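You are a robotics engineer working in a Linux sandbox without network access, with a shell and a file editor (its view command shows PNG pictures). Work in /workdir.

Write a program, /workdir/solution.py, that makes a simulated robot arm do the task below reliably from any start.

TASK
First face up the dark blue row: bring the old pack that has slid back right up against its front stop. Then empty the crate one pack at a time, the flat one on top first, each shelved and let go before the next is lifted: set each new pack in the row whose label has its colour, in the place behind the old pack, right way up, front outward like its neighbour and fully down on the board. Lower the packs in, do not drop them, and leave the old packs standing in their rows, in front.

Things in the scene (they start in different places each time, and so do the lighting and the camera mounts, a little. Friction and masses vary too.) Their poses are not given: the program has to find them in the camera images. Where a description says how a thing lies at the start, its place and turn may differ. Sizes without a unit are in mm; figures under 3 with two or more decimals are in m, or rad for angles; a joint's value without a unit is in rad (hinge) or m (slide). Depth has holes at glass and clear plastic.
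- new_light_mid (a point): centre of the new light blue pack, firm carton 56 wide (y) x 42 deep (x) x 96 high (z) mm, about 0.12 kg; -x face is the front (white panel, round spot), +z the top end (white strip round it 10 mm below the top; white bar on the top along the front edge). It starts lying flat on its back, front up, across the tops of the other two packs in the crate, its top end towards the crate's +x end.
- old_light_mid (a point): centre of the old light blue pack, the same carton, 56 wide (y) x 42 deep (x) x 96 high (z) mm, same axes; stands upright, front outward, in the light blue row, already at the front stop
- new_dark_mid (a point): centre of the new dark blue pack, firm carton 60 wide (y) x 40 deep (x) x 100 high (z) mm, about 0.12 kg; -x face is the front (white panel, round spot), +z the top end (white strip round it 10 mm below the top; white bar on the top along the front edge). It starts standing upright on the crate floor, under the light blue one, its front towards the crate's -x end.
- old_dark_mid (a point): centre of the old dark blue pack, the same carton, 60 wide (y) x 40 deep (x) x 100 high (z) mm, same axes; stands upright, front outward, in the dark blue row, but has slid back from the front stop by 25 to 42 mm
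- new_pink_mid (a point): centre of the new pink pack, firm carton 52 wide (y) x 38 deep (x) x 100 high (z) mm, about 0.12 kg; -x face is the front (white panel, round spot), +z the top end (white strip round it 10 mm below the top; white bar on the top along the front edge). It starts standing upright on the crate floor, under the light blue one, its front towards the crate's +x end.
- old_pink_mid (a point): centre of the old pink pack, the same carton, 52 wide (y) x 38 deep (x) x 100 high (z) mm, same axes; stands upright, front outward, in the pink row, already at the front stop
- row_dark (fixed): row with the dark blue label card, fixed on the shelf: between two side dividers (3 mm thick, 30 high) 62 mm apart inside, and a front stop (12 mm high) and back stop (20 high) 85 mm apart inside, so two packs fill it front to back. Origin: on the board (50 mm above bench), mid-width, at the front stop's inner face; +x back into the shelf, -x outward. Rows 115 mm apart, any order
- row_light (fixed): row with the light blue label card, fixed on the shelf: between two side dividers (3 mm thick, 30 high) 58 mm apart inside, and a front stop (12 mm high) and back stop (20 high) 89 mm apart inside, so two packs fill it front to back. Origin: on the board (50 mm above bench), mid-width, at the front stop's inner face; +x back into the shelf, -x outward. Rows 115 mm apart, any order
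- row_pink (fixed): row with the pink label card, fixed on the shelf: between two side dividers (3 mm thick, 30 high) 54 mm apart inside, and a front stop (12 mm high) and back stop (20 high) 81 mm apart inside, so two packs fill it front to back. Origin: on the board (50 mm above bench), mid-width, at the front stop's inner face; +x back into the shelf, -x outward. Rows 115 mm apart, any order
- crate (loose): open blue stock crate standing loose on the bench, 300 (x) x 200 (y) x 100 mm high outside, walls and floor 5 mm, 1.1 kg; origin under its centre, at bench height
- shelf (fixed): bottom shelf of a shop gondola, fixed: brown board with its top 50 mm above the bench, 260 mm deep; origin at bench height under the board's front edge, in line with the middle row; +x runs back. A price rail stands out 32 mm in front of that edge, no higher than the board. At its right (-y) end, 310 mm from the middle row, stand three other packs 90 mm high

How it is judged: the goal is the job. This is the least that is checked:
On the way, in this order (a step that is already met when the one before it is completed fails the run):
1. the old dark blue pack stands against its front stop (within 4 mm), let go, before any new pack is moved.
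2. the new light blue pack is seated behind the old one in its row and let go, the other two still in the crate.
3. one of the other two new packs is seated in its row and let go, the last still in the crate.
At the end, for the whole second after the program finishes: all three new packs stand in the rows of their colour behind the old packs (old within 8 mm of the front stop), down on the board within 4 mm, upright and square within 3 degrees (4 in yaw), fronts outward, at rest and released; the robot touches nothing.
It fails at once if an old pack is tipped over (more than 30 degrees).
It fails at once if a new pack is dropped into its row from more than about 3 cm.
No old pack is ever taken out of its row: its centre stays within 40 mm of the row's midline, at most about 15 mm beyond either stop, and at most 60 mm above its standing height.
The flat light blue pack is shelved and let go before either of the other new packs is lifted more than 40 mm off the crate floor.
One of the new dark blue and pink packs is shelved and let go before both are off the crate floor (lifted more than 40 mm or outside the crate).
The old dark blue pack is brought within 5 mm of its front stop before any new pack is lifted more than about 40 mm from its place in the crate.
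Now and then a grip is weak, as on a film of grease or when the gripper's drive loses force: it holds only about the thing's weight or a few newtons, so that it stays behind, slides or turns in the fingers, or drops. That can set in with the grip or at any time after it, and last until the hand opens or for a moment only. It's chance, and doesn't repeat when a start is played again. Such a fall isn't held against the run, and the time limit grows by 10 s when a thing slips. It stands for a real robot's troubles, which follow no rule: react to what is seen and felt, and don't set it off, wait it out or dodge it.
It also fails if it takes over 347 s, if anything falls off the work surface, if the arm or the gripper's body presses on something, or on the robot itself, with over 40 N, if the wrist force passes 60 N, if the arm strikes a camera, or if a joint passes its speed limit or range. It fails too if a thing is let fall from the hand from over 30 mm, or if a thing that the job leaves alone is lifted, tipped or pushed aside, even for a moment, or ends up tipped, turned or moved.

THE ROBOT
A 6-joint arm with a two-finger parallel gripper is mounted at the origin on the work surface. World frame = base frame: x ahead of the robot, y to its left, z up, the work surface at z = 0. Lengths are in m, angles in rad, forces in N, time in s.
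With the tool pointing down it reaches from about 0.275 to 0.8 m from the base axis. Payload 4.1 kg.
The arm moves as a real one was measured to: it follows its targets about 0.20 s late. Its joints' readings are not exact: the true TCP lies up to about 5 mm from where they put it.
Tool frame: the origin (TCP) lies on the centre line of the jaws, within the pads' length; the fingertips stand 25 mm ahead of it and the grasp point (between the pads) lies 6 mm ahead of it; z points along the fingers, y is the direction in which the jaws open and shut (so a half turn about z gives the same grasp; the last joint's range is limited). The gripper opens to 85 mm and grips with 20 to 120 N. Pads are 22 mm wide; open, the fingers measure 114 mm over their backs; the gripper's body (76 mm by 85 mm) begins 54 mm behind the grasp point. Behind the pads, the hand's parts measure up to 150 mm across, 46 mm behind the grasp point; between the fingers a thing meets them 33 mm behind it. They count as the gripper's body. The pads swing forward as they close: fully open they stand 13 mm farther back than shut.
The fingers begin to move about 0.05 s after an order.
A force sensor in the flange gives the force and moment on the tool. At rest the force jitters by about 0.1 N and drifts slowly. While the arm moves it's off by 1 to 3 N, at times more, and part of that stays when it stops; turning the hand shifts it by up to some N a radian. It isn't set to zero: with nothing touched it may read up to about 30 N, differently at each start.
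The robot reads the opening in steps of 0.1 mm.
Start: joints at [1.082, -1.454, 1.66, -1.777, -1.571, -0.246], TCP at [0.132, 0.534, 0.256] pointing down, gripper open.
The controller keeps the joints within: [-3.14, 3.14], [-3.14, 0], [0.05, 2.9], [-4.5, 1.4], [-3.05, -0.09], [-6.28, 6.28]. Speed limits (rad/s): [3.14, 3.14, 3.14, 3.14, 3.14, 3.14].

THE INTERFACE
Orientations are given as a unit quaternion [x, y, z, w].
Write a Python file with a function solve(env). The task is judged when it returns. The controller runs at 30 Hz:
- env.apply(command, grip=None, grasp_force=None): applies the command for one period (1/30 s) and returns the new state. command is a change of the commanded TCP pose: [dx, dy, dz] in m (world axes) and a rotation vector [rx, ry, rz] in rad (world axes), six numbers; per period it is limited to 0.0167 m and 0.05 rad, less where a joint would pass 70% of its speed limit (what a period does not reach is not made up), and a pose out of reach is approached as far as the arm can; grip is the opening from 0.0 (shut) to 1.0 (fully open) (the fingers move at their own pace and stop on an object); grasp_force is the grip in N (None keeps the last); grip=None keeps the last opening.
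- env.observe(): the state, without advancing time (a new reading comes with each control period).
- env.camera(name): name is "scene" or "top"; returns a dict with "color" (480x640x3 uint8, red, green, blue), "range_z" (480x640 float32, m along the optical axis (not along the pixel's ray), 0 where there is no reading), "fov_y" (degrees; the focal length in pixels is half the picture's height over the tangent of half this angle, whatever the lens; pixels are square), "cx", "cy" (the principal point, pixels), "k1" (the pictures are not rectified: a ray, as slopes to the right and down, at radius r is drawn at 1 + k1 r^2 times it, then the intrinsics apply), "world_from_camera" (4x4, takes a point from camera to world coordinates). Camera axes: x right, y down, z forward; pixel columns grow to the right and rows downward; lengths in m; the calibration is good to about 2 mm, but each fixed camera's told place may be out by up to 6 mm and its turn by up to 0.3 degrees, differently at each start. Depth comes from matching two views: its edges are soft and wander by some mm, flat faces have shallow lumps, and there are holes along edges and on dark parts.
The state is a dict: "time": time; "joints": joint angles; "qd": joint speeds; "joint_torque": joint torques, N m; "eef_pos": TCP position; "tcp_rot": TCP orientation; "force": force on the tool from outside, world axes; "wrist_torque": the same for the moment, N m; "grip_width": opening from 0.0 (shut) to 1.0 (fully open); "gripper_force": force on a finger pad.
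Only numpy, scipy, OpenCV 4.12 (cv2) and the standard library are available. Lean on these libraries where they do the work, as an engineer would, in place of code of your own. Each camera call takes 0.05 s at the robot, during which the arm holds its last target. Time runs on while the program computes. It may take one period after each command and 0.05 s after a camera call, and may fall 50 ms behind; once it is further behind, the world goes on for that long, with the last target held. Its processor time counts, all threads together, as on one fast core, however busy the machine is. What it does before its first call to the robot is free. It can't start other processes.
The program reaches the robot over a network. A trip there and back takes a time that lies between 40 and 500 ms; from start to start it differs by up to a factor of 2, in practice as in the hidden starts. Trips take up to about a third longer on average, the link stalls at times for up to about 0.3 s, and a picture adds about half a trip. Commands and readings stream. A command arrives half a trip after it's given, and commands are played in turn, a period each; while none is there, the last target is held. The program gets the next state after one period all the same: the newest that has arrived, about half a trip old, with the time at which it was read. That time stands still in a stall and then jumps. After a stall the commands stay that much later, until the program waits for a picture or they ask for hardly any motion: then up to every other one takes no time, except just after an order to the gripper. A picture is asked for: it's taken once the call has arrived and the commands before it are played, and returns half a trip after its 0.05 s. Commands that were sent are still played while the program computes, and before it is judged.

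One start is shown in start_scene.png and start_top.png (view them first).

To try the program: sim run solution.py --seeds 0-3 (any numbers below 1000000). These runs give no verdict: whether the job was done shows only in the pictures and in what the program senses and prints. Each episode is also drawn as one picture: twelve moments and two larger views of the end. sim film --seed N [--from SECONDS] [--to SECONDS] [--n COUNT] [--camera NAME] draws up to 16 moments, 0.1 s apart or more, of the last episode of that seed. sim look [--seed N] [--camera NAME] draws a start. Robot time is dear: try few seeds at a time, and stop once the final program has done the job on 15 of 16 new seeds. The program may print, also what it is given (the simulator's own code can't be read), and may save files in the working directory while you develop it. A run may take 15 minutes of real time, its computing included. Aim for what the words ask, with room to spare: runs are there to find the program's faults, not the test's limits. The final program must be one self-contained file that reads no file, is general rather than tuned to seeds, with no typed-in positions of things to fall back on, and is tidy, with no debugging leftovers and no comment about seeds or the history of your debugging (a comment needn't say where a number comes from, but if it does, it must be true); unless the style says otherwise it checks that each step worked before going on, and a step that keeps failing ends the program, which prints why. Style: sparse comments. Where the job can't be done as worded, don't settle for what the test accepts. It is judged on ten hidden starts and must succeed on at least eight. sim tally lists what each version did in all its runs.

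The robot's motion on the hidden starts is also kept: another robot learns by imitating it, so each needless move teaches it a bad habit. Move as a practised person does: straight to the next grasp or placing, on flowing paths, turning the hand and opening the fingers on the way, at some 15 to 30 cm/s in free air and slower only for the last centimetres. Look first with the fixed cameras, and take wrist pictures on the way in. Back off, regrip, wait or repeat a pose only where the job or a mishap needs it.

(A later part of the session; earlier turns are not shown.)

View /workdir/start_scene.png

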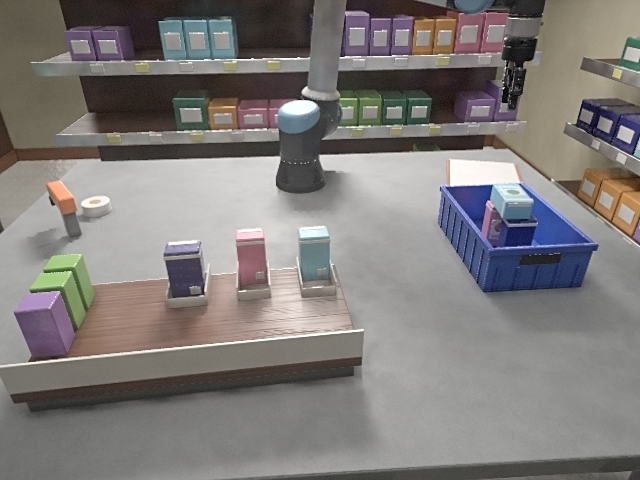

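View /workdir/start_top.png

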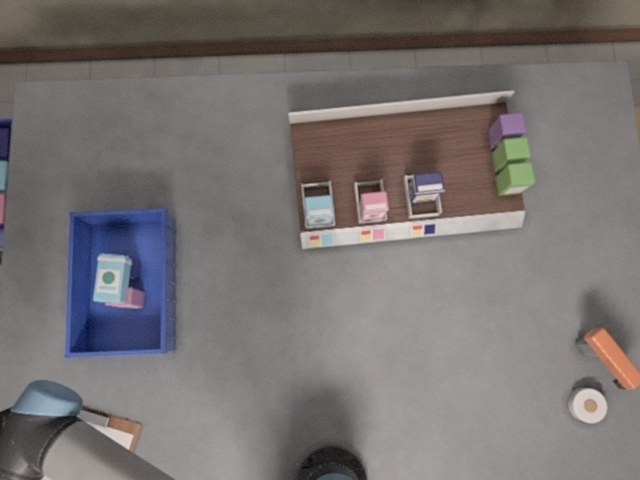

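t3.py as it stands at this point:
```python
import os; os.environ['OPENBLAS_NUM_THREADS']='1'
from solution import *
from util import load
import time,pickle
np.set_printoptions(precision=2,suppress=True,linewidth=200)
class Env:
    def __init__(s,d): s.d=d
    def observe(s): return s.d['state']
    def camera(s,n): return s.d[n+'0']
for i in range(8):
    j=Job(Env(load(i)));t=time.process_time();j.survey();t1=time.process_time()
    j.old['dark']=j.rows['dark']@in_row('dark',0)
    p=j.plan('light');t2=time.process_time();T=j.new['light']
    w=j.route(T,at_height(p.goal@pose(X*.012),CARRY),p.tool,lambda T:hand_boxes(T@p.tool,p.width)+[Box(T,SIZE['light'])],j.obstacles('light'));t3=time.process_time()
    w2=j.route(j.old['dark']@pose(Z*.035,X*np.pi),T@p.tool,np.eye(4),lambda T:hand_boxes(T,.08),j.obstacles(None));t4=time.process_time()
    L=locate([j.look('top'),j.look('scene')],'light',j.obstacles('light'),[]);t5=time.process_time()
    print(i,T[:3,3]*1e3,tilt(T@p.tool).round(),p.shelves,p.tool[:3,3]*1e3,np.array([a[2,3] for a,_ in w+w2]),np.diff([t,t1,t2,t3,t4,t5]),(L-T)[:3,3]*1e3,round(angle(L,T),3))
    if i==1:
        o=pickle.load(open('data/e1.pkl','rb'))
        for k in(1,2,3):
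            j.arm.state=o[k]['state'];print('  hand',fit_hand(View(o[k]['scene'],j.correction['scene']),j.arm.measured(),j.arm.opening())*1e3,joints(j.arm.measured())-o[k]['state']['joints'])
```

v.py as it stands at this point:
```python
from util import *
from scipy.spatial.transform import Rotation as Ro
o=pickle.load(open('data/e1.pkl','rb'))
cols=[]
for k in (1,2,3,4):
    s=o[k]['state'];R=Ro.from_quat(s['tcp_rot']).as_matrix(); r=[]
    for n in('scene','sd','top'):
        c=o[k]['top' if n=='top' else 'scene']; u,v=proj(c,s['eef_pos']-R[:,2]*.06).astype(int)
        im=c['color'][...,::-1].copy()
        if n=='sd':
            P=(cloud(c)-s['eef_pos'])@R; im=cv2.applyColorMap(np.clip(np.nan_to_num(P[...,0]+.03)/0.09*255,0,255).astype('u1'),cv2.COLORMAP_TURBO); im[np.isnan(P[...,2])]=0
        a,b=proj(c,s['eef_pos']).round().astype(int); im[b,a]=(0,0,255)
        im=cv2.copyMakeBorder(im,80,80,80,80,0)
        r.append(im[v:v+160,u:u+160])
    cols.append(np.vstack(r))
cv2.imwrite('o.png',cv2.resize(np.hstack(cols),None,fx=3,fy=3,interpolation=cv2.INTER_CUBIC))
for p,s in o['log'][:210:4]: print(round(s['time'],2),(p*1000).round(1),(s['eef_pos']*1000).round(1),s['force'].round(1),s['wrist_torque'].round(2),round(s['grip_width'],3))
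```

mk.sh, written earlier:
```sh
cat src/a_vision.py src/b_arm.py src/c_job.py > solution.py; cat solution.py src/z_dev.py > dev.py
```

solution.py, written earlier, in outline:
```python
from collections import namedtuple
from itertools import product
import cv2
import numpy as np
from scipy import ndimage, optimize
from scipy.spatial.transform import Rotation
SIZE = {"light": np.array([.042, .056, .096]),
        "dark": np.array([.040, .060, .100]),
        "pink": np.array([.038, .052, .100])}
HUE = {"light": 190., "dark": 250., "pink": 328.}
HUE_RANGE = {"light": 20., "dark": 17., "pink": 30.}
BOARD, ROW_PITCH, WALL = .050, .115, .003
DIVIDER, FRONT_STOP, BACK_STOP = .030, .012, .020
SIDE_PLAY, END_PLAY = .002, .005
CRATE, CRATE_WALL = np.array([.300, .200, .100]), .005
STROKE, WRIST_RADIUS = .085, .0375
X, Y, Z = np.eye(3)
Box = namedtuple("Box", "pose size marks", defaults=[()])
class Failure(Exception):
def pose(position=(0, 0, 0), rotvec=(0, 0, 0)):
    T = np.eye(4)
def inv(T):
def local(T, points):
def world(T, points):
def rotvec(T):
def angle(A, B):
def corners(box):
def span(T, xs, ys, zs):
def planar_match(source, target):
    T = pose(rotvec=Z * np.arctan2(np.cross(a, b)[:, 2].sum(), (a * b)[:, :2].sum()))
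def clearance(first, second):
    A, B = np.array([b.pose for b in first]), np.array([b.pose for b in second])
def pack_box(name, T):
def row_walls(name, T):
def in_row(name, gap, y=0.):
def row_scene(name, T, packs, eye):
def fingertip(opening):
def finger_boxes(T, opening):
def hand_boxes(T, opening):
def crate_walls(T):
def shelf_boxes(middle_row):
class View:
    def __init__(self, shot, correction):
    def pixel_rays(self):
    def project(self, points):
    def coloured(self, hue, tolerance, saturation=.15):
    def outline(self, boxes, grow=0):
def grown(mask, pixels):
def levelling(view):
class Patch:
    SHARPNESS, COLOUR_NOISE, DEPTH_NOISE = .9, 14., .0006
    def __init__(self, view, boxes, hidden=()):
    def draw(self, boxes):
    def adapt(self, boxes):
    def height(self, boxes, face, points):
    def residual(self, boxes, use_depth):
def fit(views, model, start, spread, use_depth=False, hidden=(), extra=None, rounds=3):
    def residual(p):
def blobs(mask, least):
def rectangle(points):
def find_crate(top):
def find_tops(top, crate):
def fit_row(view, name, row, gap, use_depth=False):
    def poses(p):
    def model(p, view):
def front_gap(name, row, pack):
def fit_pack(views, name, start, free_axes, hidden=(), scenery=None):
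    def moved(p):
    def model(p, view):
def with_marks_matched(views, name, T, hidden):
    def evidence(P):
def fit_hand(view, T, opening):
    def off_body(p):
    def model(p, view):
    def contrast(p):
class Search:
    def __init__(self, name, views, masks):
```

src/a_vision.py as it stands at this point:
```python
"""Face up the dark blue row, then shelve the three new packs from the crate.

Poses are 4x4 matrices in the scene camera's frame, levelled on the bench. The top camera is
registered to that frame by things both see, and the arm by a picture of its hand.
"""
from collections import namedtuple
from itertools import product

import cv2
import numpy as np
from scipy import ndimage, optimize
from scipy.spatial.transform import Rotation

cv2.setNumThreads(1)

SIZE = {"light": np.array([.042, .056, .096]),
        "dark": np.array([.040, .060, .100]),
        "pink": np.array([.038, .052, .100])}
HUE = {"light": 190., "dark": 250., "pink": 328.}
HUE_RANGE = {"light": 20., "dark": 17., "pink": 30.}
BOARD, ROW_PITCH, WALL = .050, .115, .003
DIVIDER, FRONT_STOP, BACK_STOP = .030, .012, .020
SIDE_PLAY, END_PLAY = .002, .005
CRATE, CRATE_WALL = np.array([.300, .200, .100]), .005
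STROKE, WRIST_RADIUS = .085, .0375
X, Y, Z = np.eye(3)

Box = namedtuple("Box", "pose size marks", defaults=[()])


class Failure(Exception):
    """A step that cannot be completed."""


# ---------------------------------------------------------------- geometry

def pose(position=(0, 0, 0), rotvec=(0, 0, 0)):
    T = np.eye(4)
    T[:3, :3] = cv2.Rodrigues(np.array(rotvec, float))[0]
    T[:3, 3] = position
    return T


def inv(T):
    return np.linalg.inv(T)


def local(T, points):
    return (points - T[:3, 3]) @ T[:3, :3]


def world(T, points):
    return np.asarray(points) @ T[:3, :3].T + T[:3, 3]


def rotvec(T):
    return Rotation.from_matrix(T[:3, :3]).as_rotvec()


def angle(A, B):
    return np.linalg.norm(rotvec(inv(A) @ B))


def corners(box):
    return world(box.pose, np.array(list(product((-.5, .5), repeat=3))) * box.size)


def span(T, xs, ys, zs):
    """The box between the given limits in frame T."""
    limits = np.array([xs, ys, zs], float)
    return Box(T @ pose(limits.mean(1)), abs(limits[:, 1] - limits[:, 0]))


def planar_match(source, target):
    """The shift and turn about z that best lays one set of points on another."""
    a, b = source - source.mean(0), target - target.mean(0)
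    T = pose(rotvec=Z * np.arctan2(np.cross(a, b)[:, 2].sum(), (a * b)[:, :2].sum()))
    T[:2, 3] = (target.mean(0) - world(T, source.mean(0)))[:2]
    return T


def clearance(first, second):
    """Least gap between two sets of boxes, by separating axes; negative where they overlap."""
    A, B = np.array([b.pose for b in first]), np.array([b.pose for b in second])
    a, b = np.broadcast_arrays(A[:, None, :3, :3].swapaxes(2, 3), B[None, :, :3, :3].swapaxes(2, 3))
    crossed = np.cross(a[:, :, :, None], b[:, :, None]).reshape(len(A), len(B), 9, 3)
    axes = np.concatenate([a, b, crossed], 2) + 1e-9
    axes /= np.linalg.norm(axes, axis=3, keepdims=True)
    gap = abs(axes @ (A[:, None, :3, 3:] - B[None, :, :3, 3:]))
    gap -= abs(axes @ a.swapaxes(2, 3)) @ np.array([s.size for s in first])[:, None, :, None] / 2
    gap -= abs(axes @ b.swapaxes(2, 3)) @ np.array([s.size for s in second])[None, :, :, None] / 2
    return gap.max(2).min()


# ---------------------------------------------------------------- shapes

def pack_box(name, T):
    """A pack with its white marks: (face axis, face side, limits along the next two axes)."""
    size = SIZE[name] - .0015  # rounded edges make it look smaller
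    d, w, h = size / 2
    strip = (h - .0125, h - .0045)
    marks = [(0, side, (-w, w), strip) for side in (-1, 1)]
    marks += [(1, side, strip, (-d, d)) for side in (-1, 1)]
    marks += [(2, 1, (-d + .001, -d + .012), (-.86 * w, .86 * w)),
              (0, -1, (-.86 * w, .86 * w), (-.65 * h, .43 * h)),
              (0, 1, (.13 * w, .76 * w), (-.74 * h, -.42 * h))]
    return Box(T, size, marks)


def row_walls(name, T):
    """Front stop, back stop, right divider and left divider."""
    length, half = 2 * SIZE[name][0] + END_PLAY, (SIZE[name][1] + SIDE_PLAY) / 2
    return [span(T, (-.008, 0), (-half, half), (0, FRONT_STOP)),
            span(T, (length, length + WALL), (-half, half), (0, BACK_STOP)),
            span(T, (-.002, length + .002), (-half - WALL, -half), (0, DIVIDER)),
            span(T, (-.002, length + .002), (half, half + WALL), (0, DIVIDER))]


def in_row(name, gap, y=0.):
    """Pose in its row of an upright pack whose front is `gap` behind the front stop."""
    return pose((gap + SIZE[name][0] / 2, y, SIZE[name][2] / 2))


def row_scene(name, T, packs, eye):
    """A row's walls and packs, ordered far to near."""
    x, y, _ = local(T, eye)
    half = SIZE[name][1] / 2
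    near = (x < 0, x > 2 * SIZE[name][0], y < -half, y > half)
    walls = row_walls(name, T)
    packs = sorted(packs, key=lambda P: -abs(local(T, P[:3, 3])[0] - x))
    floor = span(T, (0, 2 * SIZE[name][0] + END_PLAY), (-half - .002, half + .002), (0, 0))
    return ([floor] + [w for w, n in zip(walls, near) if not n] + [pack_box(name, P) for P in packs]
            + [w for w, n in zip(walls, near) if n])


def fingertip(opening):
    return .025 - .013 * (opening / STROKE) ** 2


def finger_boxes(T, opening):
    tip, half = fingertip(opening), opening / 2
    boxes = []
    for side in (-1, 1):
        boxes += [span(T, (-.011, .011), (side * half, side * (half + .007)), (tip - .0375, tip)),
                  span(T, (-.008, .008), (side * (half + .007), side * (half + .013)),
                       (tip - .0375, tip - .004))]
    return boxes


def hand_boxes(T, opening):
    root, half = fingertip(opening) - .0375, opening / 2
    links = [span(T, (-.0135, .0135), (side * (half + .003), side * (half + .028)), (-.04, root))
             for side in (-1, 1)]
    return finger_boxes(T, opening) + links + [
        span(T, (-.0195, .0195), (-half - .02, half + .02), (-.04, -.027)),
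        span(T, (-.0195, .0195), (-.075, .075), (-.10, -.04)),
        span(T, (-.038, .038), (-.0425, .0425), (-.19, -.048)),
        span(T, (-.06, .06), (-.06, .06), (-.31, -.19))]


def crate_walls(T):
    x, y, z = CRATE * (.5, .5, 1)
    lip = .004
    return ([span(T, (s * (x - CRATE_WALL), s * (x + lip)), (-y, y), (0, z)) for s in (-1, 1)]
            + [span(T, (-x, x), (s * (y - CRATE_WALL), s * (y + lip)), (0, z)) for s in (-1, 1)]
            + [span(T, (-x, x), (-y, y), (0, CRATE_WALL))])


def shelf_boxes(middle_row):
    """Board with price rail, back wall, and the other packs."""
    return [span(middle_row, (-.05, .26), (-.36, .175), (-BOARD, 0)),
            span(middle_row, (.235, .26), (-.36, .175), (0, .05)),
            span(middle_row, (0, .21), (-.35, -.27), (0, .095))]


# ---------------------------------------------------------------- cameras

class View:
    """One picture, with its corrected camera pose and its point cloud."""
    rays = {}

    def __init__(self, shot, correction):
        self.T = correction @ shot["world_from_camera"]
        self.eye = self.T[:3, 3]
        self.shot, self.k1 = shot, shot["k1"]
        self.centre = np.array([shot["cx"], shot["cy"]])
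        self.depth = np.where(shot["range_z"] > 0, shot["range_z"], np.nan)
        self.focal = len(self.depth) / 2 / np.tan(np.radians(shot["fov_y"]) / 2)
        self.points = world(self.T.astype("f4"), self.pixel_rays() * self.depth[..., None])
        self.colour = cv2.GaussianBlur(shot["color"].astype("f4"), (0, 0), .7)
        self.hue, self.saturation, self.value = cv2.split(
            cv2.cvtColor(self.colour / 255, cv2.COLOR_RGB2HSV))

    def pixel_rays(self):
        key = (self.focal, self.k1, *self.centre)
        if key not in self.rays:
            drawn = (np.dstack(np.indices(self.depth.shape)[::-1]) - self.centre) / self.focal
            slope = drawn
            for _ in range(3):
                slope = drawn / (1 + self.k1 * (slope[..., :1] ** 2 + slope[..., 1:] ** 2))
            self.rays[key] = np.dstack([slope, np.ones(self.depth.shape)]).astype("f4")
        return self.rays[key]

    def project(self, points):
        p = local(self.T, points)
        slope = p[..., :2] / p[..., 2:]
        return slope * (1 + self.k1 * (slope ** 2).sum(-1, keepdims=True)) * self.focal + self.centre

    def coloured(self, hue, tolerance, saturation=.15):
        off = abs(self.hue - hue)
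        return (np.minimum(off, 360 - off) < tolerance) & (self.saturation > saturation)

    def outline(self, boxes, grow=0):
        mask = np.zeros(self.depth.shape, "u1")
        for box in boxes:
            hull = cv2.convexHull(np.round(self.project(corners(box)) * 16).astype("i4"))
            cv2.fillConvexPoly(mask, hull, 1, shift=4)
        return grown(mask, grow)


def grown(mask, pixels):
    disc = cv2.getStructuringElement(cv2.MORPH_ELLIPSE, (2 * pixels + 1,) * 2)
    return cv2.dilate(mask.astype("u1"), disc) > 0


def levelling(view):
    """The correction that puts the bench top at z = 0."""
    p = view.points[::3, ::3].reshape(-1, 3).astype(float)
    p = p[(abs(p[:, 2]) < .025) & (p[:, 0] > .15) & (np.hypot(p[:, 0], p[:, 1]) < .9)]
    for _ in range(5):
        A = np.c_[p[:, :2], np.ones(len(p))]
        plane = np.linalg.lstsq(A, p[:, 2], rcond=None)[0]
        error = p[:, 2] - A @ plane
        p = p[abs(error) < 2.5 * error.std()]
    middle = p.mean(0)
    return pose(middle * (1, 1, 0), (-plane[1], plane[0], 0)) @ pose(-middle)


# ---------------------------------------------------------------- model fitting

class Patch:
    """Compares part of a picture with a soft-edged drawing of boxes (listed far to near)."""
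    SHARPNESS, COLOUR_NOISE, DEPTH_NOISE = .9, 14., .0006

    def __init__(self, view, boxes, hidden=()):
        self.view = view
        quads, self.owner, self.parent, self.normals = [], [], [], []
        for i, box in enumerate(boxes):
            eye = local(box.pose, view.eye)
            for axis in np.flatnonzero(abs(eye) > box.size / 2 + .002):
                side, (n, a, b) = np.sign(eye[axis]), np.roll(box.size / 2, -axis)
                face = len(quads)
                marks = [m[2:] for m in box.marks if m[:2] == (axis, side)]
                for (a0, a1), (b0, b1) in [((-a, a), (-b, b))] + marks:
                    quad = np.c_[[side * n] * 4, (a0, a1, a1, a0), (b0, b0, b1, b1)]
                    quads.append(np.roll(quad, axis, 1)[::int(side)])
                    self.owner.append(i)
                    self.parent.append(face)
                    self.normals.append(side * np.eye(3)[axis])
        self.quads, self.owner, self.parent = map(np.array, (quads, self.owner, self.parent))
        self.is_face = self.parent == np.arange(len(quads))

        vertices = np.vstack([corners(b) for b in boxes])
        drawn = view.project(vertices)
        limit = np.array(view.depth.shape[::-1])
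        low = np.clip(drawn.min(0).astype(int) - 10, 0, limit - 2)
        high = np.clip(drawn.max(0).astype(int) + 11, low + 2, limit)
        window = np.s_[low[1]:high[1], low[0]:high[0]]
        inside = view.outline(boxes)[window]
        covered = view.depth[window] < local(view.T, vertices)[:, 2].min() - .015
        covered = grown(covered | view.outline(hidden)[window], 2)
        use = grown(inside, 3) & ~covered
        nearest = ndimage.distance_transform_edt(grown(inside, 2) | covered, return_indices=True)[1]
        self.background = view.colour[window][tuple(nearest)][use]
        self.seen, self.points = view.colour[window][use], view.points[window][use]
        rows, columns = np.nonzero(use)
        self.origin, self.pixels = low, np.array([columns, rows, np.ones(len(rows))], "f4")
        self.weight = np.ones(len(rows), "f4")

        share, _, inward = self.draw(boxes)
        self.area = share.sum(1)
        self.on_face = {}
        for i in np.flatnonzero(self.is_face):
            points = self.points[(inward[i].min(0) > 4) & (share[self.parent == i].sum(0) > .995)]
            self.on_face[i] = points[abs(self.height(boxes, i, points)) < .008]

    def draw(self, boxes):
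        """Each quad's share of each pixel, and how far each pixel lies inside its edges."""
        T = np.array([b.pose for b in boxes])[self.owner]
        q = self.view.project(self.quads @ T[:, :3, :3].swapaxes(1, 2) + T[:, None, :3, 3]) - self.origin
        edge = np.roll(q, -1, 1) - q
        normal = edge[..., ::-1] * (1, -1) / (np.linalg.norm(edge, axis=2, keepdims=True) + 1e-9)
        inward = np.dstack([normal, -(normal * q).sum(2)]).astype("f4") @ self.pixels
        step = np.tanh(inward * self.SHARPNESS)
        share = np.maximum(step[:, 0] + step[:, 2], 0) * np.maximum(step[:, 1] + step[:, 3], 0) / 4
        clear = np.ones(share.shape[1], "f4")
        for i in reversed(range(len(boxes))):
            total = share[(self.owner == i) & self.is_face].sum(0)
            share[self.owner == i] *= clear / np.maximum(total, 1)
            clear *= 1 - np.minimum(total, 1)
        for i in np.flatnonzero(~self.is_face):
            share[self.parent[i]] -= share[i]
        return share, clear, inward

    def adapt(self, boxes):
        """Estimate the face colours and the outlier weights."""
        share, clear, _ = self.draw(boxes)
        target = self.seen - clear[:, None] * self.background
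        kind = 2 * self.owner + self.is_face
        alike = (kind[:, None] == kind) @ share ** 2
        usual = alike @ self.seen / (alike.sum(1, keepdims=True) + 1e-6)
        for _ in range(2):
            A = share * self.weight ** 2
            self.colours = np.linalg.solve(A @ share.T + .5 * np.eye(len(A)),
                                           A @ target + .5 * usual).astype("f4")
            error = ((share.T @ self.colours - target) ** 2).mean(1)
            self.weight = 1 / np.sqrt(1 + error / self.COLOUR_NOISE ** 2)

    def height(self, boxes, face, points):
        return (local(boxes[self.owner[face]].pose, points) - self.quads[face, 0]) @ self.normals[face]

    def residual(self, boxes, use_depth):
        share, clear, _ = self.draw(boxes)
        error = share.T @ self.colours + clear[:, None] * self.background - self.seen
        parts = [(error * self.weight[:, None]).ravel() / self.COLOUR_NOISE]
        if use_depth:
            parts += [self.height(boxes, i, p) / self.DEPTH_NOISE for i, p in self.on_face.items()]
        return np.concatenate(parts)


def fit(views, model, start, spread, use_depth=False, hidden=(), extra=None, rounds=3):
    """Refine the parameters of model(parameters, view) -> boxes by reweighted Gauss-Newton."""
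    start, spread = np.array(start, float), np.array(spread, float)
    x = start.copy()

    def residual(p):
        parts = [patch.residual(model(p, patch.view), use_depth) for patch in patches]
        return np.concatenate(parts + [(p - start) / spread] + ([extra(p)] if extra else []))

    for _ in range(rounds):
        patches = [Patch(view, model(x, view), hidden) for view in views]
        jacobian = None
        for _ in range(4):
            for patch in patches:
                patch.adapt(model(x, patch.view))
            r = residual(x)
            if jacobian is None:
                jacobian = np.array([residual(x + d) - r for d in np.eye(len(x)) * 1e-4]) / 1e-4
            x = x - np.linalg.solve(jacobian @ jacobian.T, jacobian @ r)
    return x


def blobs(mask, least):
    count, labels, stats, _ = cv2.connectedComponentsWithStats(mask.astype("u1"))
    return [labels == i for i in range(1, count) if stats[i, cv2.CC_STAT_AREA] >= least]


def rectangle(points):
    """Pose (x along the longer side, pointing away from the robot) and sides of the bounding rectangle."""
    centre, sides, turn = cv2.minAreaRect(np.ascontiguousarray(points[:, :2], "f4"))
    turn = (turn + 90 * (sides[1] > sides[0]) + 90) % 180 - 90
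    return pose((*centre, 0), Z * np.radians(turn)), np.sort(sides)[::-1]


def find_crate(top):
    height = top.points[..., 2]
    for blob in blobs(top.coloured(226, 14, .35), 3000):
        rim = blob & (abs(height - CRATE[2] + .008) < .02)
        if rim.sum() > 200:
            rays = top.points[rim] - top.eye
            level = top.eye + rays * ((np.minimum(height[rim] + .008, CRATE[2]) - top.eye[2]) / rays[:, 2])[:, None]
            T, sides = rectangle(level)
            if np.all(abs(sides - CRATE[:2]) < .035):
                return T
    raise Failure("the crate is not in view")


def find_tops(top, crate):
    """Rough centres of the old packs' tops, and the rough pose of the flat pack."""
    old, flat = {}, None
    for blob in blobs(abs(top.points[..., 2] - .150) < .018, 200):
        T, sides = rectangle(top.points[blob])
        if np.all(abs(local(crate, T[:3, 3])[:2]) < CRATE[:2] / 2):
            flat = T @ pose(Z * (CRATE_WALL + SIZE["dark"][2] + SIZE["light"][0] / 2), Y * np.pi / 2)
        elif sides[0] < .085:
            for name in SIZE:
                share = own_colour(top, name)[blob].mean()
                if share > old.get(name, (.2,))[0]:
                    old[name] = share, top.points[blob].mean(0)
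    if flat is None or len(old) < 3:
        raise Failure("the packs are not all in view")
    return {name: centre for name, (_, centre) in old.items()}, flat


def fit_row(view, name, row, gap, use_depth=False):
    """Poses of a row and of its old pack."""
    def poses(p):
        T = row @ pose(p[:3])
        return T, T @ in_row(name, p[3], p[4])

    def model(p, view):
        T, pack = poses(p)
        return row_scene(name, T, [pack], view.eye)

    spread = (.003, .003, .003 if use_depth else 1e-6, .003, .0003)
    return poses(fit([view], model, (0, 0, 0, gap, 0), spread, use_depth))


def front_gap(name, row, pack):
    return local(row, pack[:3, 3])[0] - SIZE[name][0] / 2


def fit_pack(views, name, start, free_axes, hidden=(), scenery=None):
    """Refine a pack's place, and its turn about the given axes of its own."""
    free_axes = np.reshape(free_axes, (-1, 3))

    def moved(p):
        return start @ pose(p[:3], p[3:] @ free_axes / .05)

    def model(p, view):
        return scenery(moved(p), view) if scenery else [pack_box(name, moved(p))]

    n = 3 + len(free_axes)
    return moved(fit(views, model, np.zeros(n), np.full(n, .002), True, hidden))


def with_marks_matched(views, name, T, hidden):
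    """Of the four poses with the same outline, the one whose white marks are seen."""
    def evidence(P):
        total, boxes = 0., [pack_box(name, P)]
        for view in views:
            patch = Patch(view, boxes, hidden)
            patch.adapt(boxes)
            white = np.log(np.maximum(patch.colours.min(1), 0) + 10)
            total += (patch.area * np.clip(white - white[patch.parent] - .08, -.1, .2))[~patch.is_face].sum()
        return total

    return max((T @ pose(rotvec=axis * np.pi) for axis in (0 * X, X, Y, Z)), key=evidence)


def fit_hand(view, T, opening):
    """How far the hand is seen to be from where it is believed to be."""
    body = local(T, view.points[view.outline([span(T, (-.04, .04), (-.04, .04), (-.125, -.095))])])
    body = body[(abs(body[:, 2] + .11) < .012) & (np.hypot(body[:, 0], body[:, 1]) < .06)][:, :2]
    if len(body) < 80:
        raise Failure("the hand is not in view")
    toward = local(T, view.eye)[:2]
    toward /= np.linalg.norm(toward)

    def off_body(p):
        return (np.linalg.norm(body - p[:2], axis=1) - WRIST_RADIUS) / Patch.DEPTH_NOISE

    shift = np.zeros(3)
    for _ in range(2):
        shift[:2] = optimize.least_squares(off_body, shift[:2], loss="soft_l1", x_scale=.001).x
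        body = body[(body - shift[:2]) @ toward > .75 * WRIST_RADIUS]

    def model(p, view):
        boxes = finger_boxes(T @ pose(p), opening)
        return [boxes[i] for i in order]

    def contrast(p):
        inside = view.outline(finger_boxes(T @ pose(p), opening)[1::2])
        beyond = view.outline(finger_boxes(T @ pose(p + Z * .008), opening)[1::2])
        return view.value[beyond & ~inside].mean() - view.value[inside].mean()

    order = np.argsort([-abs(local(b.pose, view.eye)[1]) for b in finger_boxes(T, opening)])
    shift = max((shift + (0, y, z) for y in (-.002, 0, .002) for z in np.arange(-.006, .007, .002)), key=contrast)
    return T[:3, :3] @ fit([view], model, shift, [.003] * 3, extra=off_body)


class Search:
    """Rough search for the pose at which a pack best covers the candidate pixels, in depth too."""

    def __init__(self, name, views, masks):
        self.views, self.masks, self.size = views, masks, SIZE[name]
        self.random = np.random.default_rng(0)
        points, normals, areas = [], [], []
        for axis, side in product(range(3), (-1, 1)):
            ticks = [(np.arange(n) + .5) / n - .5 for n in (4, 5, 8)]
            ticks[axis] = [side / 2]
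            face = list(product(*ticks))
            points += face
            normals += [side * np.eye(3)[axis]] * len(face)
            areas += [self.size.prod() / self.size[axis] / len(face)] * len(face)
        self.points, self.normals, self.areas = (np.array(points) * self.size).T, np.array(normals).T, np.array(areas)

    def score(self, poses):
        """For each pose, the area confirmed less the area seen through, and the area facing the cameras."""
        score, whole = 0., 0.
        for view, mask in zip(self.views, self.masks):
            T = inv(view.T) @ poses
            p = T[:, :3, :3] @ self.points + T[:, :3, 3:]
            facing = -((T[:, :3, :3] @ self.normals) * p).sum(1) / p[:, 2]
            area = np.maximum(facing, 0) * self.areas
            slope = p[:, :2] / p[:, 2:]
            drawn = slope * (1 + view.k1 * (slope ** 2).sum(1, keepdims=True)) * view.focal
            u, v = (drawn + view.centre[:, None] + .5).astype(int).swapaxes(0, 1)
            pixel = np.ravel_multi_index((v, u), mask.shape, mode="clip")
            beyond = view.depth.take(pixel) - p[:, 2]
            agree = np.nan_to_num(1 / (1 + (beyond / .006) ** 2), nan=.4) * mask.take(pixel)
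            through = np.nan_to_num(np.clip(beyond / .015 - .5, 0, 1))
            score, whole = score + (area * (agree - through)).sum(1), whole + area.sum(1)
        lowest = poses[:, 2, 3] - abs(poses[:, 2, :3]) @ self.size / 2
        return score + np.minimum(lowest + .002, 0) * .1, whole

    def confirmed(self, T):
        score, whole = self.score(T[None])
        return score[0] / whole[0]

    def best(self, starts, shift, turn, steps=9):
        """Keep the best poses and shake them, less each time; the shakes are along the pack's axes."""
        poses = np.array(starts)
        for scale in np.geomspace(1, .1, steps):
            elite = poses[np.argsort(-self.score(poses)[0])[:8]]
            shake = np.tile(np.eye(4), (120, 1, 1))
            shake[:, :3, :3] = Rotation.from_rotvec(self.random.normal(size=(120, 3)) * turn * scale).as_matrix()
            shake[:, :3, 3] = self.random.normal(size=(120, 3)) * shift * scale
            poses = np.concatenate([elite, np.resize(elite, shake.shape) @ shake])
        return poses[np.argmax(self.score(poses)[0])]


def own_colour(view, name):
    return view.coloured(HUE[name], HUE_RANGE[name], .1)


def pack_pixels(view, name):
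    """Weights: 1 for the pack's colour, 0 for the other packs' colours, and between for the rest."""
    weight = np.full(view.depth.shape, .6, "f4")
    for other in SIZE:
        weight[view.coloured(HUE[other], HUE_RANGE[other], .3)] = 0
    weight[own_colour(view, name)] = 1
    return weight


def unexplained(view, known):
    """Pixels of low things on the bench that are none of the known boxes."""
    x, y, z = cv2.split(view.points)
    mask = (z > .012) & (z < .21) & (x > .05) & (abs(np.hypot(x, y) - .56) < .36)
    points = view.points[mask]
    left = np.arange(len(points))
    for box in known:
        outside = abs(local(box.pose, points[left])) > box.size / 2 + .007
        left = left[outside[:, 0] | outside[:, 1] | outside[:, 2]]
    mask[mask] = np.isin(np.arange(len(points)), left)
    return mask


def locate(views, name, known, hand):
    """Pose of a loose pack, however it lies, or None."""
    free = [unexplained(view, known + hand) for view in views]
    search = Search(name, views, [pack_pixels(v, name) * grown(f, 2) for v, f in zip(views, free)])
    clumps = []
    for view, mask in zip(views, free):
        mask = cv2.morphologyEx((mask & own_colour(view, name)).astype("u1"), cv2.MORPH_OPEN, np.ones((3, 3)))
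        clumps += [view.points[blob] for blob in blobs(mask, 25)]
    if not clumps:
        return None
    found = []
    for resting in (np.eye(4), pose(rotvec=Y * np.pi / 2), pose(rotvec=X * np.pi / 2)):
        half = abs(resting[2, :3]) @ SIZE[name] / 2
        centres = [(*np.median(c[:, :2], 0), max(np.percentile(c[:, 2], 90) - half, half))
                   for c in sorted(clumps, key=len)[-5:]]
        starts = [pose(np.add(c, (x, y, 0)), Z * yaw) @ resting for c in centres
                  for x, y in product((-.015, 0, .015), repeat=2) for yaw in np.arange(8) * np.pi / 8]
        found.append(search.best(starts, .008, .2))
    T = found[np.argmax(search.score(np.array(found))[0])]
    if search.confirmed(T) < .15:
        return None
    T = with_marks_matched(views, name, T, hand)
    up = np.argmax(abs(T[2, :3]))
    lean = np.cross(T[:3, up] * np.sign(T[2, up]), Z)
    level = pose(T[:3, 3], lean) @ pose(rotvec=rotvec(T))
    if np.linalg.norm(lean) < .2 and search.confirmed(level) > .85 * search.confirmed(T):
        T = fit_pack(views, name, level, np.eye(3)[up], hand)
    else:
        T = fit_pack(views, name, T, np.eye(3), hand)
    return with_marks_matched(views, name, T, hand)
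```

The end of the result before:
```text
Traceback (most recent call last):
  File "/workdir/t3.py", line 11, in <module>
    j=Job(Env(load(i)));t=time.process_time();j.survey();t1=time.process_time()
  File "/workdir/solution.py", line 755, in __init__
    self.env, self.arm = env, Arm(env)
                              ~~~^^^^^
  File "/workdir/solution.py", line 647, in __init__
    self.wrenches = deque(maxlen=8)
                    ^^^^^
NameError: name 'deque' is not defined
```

```bash
cd /workdir; sed -i 's/from collections import namedtuple/from collections import deque, namedtuple/' src/a_vision.py; sh mk.sh; wc -l src/*; python3 t3.py
```

```text
  578 src/a_vision.py
  137 src/b_arm.py
  358 src/c_job.py
   38 src/z_dev.py
 1111 total
0 [350.35 286.96 125.71] 55.0 True [ 0.    0.   41.95] [0.17 0.23 0.23 0.23 0.21 0.23 0.23 0.2 ] [0.45 0.09 0.01 0.02 0.17] [-0.07 -0.12  0.08] 0.004
1 [543.2  366.23 125.76] 40.0 False [-1.33  0.   45.  ] [0.17 0.23 0.23 0.23 0.2  0.23 0.23 0.2 ] [0.42 0.07 0.01 0.02 0.18] [ 0.18 -0.49  0.17] 0.001
  hand [ 5.24 -0.27  4.12] [-0. -0.  0.  0. -0.  0.]
  hand [ 5.66 -0.05  2.97] [-0.  0. -0.  0.  0.  0.]
  hand [ 4.44 -1.13  1.41] [-0.  0. -0.  0.  0.  0.]
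2 [505.92 263.56 126.2 ] 55.0 True [ 0.    0.   41.95] [0.17 0.23 0.23 0.23 0.2  0.23 0.23 0.2 ] [0.43 0.09 0.02 0.02 0.2 ] [-0.04  0.08 -0.11] 0.003
3 [411.91 390.47 126.4 ] 55.0 True [ 0.    0.   41.95] [0.17 0.23 0.23 0.23 0.21 0.23 0.23 0.2 ] [0.37 0.08 0.02 0.02 0.16] [ 1.13 -6.61 -7.31] 1.571
4 [396.58 264.14 125.67] 55.0 True [ 0.    0.   41.95] [0.17 0.23 0.23 0.23 0.2  0.23 0.23 0.2 ] [0.34 0.07 0.01 0.01 0.17] [-0.08  0.01  0.04] 0.003
5 [352.58 340.64 125.77] 55.0 True [ 0.    0.   41.95] [0.17 0.23 0.23 0.23 0.2  0.23 0.23 0.2 ] [0.32 0.08 0.01 0.01 0.17] [0.14 0.2  1.79] 0.001
6 [336.97 371.61 126.03] 55.0 True [ 0.    0.   41.95] [0.17 0.23 0.23 0.23 0.21 0.23 0.23 0.2 ] [0.34 0.08 0.02 0.02 0.17] [-0.02 -0.08 -0.15] 0.009
7 [410.25 213.27 126.16] 55.0 True [ 0.    0.   41.95] [0.17 0.23 0.23 0.23 0.2  0.23 0.23 0.2 ] [0.4  0.08 0.02 0.02 0.2 ] [-0.03  0.12 -0.47] 0.0
```

```bash
cd /workdir; sim run dev.py --seeds 2-3
```

```text
seed 2: ran (26.87 s, 0.88 s of it while the program computed)
  peaks (forces smoothed over 0.04 s; joint_speed as a share of its limit): {'wrist_N': 16.15, 'joint_speed': 0.32}
  printed:
    1.8 survey (array([506.3, 260.1]), {'light': (array([ 601.5, -249. ]), 1.6), 'dark': (array([ 610. , -133.4]), 36.5), 'pink': (array([617.6, -18.7]), 1.5)})
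    7.0 correct [-2.4  3.4  1.2]
    9.5 grip True -0.6 Fmax[0.7 0.8 3.1] end[0.  0.1 2.3]
    12.5 see_in_row [-0.   1.1  0.1]mm [ 0.   0.1 -0. ]deg
    12.5 plan light tilt 55 shelves True spare 0.024
    16.6 grip True -0.9 Fmax[4.9 1.4 7.2] end[ 0.3 -0.4  2.1]
    20.9 see_held [-0.9 -2.7 -0.9]mm [-0.  -0.3  0. ]deg
    22.0 find ('dark', '[-31.6   6.8  55.6]mm [-0.   0.   1.3]deg')
    22.2 find ('pink', '[29.9 11.9 54.3]mm [  -0.    -0.  -176.7]deg')
    25.0 lower False [ 0.6 -0.3 29.8]mm [-0.1 -0.2  0. ]deg Fmax[ 2.9  2.2 17.5] end[ 1.  -0.6  4. ]
    Stopped: blocked
    rec 293395
seed 3: ran (26.58 s, 0.91 s of it while the program computed)
  peaks (forces smoothed over 0.04 s; joint_speed as a share of its limit): {'wrist_N': 22.07, 'joint_speed': 0.27}
  printed:
    1.5 survey (array([409.4, 383.1]), {'light': (array([ 552.8, -216.9]), 2.3), 'dark': (array([ 554.7, -332. ]), 36.5), 'pink': (array([ 552.1, -101.5]), 0.3)})
    6.9 correct [ 1.5 -0.8  3.8]
    9.0 grip True -0.5 Fmax[0.8 2.  2.2] end[ 0.5 -0.1  1.5]
    11.8 see_in_row [0.5 1.8 0. ]mm [ 0.   0.9 -0. ]deg
    11.8 plan light tilt 55 shelves True spare 0.024
    16.9 grip True -0.8 Fmax[0.5 1.7 3. ] end[ 0.1 -0.3  2.3]
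    21.2 see_held [-1.9 -1.  -1.3]mm [ 0.   0.5 -0. ]deg
    22.1 find ('dark', '[-26.4  -7.5  54.1]mm [ 0.  -0.  -8.7]deg')
    22.3 find ('pink', '[34.3  8.6 52.6]mm [  -0.1   -2.7 -174.9]deg')
    24.8 lower False [ 0.  -0.1 31.3]mm [-0. -0.  0.]deg Fmax[ 4.4  3.5 22.9] end[ 0.3  0.1 -0.4]
    Stopped: blocked
    rec 306425
seed 2 drawn, picture: /workdir/pics/film_11_2.png
seed 3 drawn, picture: /workdir/pics/film_11_3.png
2 run
```

```bash
cd /workdir; cat > lg.py <<'E'
import pickle,sys,numpy as np
np.set_printoptions(precision=2,suppress=True,linewidth=200)
sh,log=pickle.load(open(f'data/r{sys.argv[1]}.pkl','rb'));a,b=map(float,sys.argv[2:4]);st=int(sys.argv[4]) if len(sys.argv)>4 else 2
c=sh[0][2]['eef_pos'].copy();f0=None
for i,(cmd,k,s) in enumerate(log):
    c+=cmd[:3]
    if a<s['time']<b and (i%st==0 or k):
        if f0 is None:f0=s
        print(f"{s['time']:.2f}",(c*1e3).round(1),(s['eef_pos']*1e3).round(1),(s['force']-f0['force']).round(1),s['wrist_torque']-f0['wrist_torque'],round(s['grip_width']*85,1),round(s['gripper_force']),k or '')
E
python3 lg.py 293395 23.2 26; echo; python3 lg.py 306425 23.2 26
cat > v.py <<'E'
from solution import *
import pickle
ims=[]
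for k in (293395,306425):
    sh,log=pickle.load(open(f'data/r{k}.pkl','rb')); r=[]
    for n,c,s in sh[2:5]:
        v=View(c,np.eye(4));a,b=v.project(s['eef_pos']).astype(int)
        r.append(cv2.copyMakeBorder(c['color'],60,120,70,70,0)[b:b+190,a:a+140,::-1])
    ims.append(np.hstack(r))
cv2.imwrite('o.png',cv2.resize(np.vstack(ims),None,fx=3.5,fy=3.5,interpolation=cv2.INTER_CUBIC))
E
python3 v.py
```

View /workdir/o.png

```text
23.29 [ 670.5 -254.4  169.4] [ 680.2 -257.   252.6] [0. 0. 0.] [0. 0. 0.] 55.1 43 
23.36 [ 670.5 -254.4  167.8] [ 679.6 -256.5  244.9] [ 1.   0.9 -0.4] [ 0.01  0.03 -0.01] 55.1 43 
23.43 [ 670.5 -254.4  166.9] [ 678.7 -256.1  236.1] [ 0.8 -0.2 -0.5] [0.   0.03 0.01] 55.1 43 
23.51 [ 670.5 -254.4  166.5] [ 677.3 -255.5  224.4] [ 0.5 -0.1 -0.1] [ 0.01  0.04 -0.01] 55.1 43 
23.57 [ 670.5 -254.4  166.4] [ 675.8 -255.2  215. ] [ 1.2  0.1 -0.6] [0.   0.04 0.  ] 55.1 43 
23.65 [ 670.5 -254.4  166.4] [ 674.1 -254.9  204.9] [ 1.4  0.4 -1.2] [0.   0.08 0.  ] 55.1 43 
23.72 [ 670.5 -254.4  166.4] [ 672.7 -254.7  196.8] [ 0.5  0.  -0.6] [ 0.    0.08 -0.01] 55.1 43 
23.78 [ 670.5 -254.4  166.4] [ 671.8 -254.6  190. ] [ 0.7  0.3 -0.3] [0.01 0.09 0.  ] 55.1 43 
23.82 [ 670.5 -254.4  166.4] [ 671.4 -254.5  186.3] [ 0.8 -0.3 -0.6] [-0.01  0.08  0.01] 55.1 43 
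23.88 [ 670.5 -254.4  166.4] [ 671.  -254.5  181.8] [ 0.9  0.3 -1. ] [-0.    0.07 -0.01] 55.1 43 
23.95 [ 670.5 -254.4  166.4] [ 670.8 -254.4  177.6] [ 0.4 -0.  -1.1] [ 0.01  0.07 -0.  ] 55.1 43 
24.02 [ 670.5 -254.4  166.4] [ 670.7 -254.4  174.4] [ 0.8 -0.2 -1.2] [ 0.02  0.05 -0.  ] 55.1 43 
24.05 [ 670.5 -254.4  166.4] [ 670.6 -254.4  172.9] [ 0.7 -0.2 -1.2] [0.01 0.07 0.01] 55.1 43 
24.12 [ 670.5 -254.4  166.4] [ 670.5 -254.4  170.6] [ 1.   0.3 -1.1] [ 0.    0.06 -0.  ] 55.1 43 
24.18 [ 670.5 -254.4  166.4] [ 670.6 -254.4  169.2] [-0.1  1.5  6.9] [-0.01 -0.71  0.1 ] 55.1 44 
24.33 [ 670.5 -254.4  167.4] [ 671.1 -254.6  168.9] [-1.5  2.1 14.1] [-0.01 -1.44  0.22] 55.1 45 
24.40 [ 670.5 -254.4  172.2] [ 671.2 -254.6  168.9] [-1.9  2.2 15. ] [ 0.04 -1.5   0.24] 55.1 45 
24.46 [ 670.5 -254.4  173.4] [ 671.2 -254.6  168.8] [-2.   2.8 15.9] [ 0.09 -1.49  0.26] 55.1 45 
24.52 [ 670.5 -255.2  173.4] [ 671.3 -254.6  168.8] [-0.   0.8 14.6] [-0.33 -1.96  0.14] 55.1 45 
24.59 [ 670.4 -255.8  173.4] [ 671.3 -254.6  168.8] [ 0.2  1.2 15. ] [-0.27 -1.99  0.18] 55.1 45 
24.62 [ 670.4 -256.4  173.4] [ 671.3 -254.6  168.8] [ 0.2  1.4 15.2] [-0.25 -1.99  0.18] 55.1 45 
24.69 [ 670.5 -255.5  173.4] [ 671.3 -254.6  168.8] [-0.   1.3 15.3] [-0.25 -1.98  0.18] 55.1 45 
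24.76 [ 670.5 -254.9  173.4] [ 671.3 -254.6  168.8] [-0.2  1.4 15.2] [-0.24 -1.97  0.19] 55.1 45 
24.86 [ 670.5 -254.4  173.4] [ 671.3 -254.7  168.8] [-0.   1.2 15. ] [-0.27 -1.96  0.18] 55.1 45 
24.93 [ 670.6 -253.5  173.4] [ 671.2 -254.6  169. ] [ 2.1 -0.5  7.8] [-0.53 -1.55 -0.02] 55.1 44 

23.24 [ 618.2 -214.3  176.9] [ 627.8 -215.   250.1] [0. 0. 0.] [0. 0. 0.] 55.2 42 
23.30 [ 618.2 -214.3  173.3] [ 627.3 -214.9  243.3] [ 1.2 -0.4 -0.5] [-0.    0.02  0.  ] 55.2 42 
23.37 [ 618.2 -214.3  170.5] [ 626.5 -214.7  234.6] [ 0.5 -1.2  0.1] [-0.    0.03 -0.02] 55.2 42 
23.43 [ 618.2 -214.3  168.3] [ 625.5 -214.6  226.4] [ 0.8 -0.5 -1.1] [ 0.01  0.04 -0.  ] 55.2 42 
23.48 [ 618.2 -214.3  166.6] [ 624.3 -214.6  218.2] [ 0.1  0.3 -0.7] [ 0.01  0.05 -0.01] 55.2 42 
23.55 [ 618.2 -214.3  165.3] [ 622.7 -214.5  208.8] [ 0.5 -0.5 -0. ] [-0.01  0.07 -0.01] 55.2 42 
23.64 [ 618.2 -214.3  164.7] [ 620.8 -214.4  197.3] [-0.1 -0.3 -0.6] [-0.01  0.09  0.01] 55.2 42 
23.71 [ 618.2 -214.3  164.6] [ 619.7 -214.4  190.3] [-0.5 -0.8 -0.6] [ 0.01  0.11 -0.01] 55.2 42 
23.77 [ 618.2 -214.3  164.6] [ 619.  -214.4  184.3] [-0.  -0.8 -0.5] [-0.    0.07  0.01] 55.2 42 
23.84 [ 618.2 -214.3  164.6] [ 618.6 -214.4  179.4] [-0.   0.4 -0.5] [ 0.02  0.02 -0.  ] 55.2 42 
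23.88 [ 618.2 -214.3  164.6] [ 618.5 -214.3  177.3] [ 0.   0.1 -0.4] [-0.01  0.01 -0.02] 55.2 42 
23.88 [ 618.2 -214.3  164.6] [ 618.5 -214.3  177.3] [ 0.   0.1 -0.4] [-0.01  0.01 -0.02] 55.2 42 
23.93 [ 618.2 -214.3  164.6] [ 618.4 -214.3  174.6] [-0.1  0.3 -0.2] [ 0.    0.01 -0.01] 55.2 42 
23.99 [ 618.2 -214.3  164.6] [ 618.3 -214.3  171.6] [-0.1 -0.7 -0.4] [-0.   -0.01 -0.01] 55.2 42 
24.15 [ 618.2 -214.3  164.6] [ 618.5 -214.4  167.6] [-1.9  1.2 11.6] [ 0.14 -1.18  0.18] 55.2 44 
24.20 [ 618.2 -214.3  167.9] [ 618.8 -214.5  167.5] [-2.1  1.6 15.5] [ 0.12 -1.58  0.23] 55.2 44 
24.27 [ 618.2 -214.3  171.5] [ 619.  -214.5  167.4] [-2.6  2.1 18.1] [ 0.09 -1.89  0.27] 55.2 44 
24.38 [ 618.2 -214.6  171.6] [ 619.1 -214.6  167.3] [-4.   3.2 21. ] [ 0.3  -1.9   0.36] 55.2 45 
24.45 [ 618.2 -215.5  171.6] [ 619.1 -214.6  167.3] [-4.3  2.9 21.6] [ 0.35 -1.88  0.39] 55.2 45 
24.49 [ 618.2 -216.1  171.6] [ 619.1 -214.5  167.3] [-4.7  3.3 22. ] [ 0.37 -1.86  0.39] 55.2 45 
24.56 [ 618.2 -216.6  171.6] [ 619.1 -214.6  167.3] [-0.2 -0.1 19.5] [-0.56 -2.67  0.03] 55.2 44 
24.64 [ 618.2 -217.5  171.6] [ 619.2 -214.8  167.4] [ 1.1 -0.3 18. ] [-0.52 -2.81  0.06] 55.2 44 
24.71 [ 618.2 -218.1  171.6] [ 619.  -214.7  167.7] [ 0.8 -1.   9.4] [-0.39 -1.47 -0.05] 55.2 43 
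24.77 [ 618.2 -217.9  171.6] [ 618.4 -214.4  168.2] [ 0.  -0.8 -0.7] [ 0.01  0.05 -0.01] 55.2 42 
24.82 [ 618.2 -217.1  171.6] [ 618.2 -214.3  168.9] [ 0.  -0.1 -1.2] [0.03 0.04 0.02] 55.2 42
```

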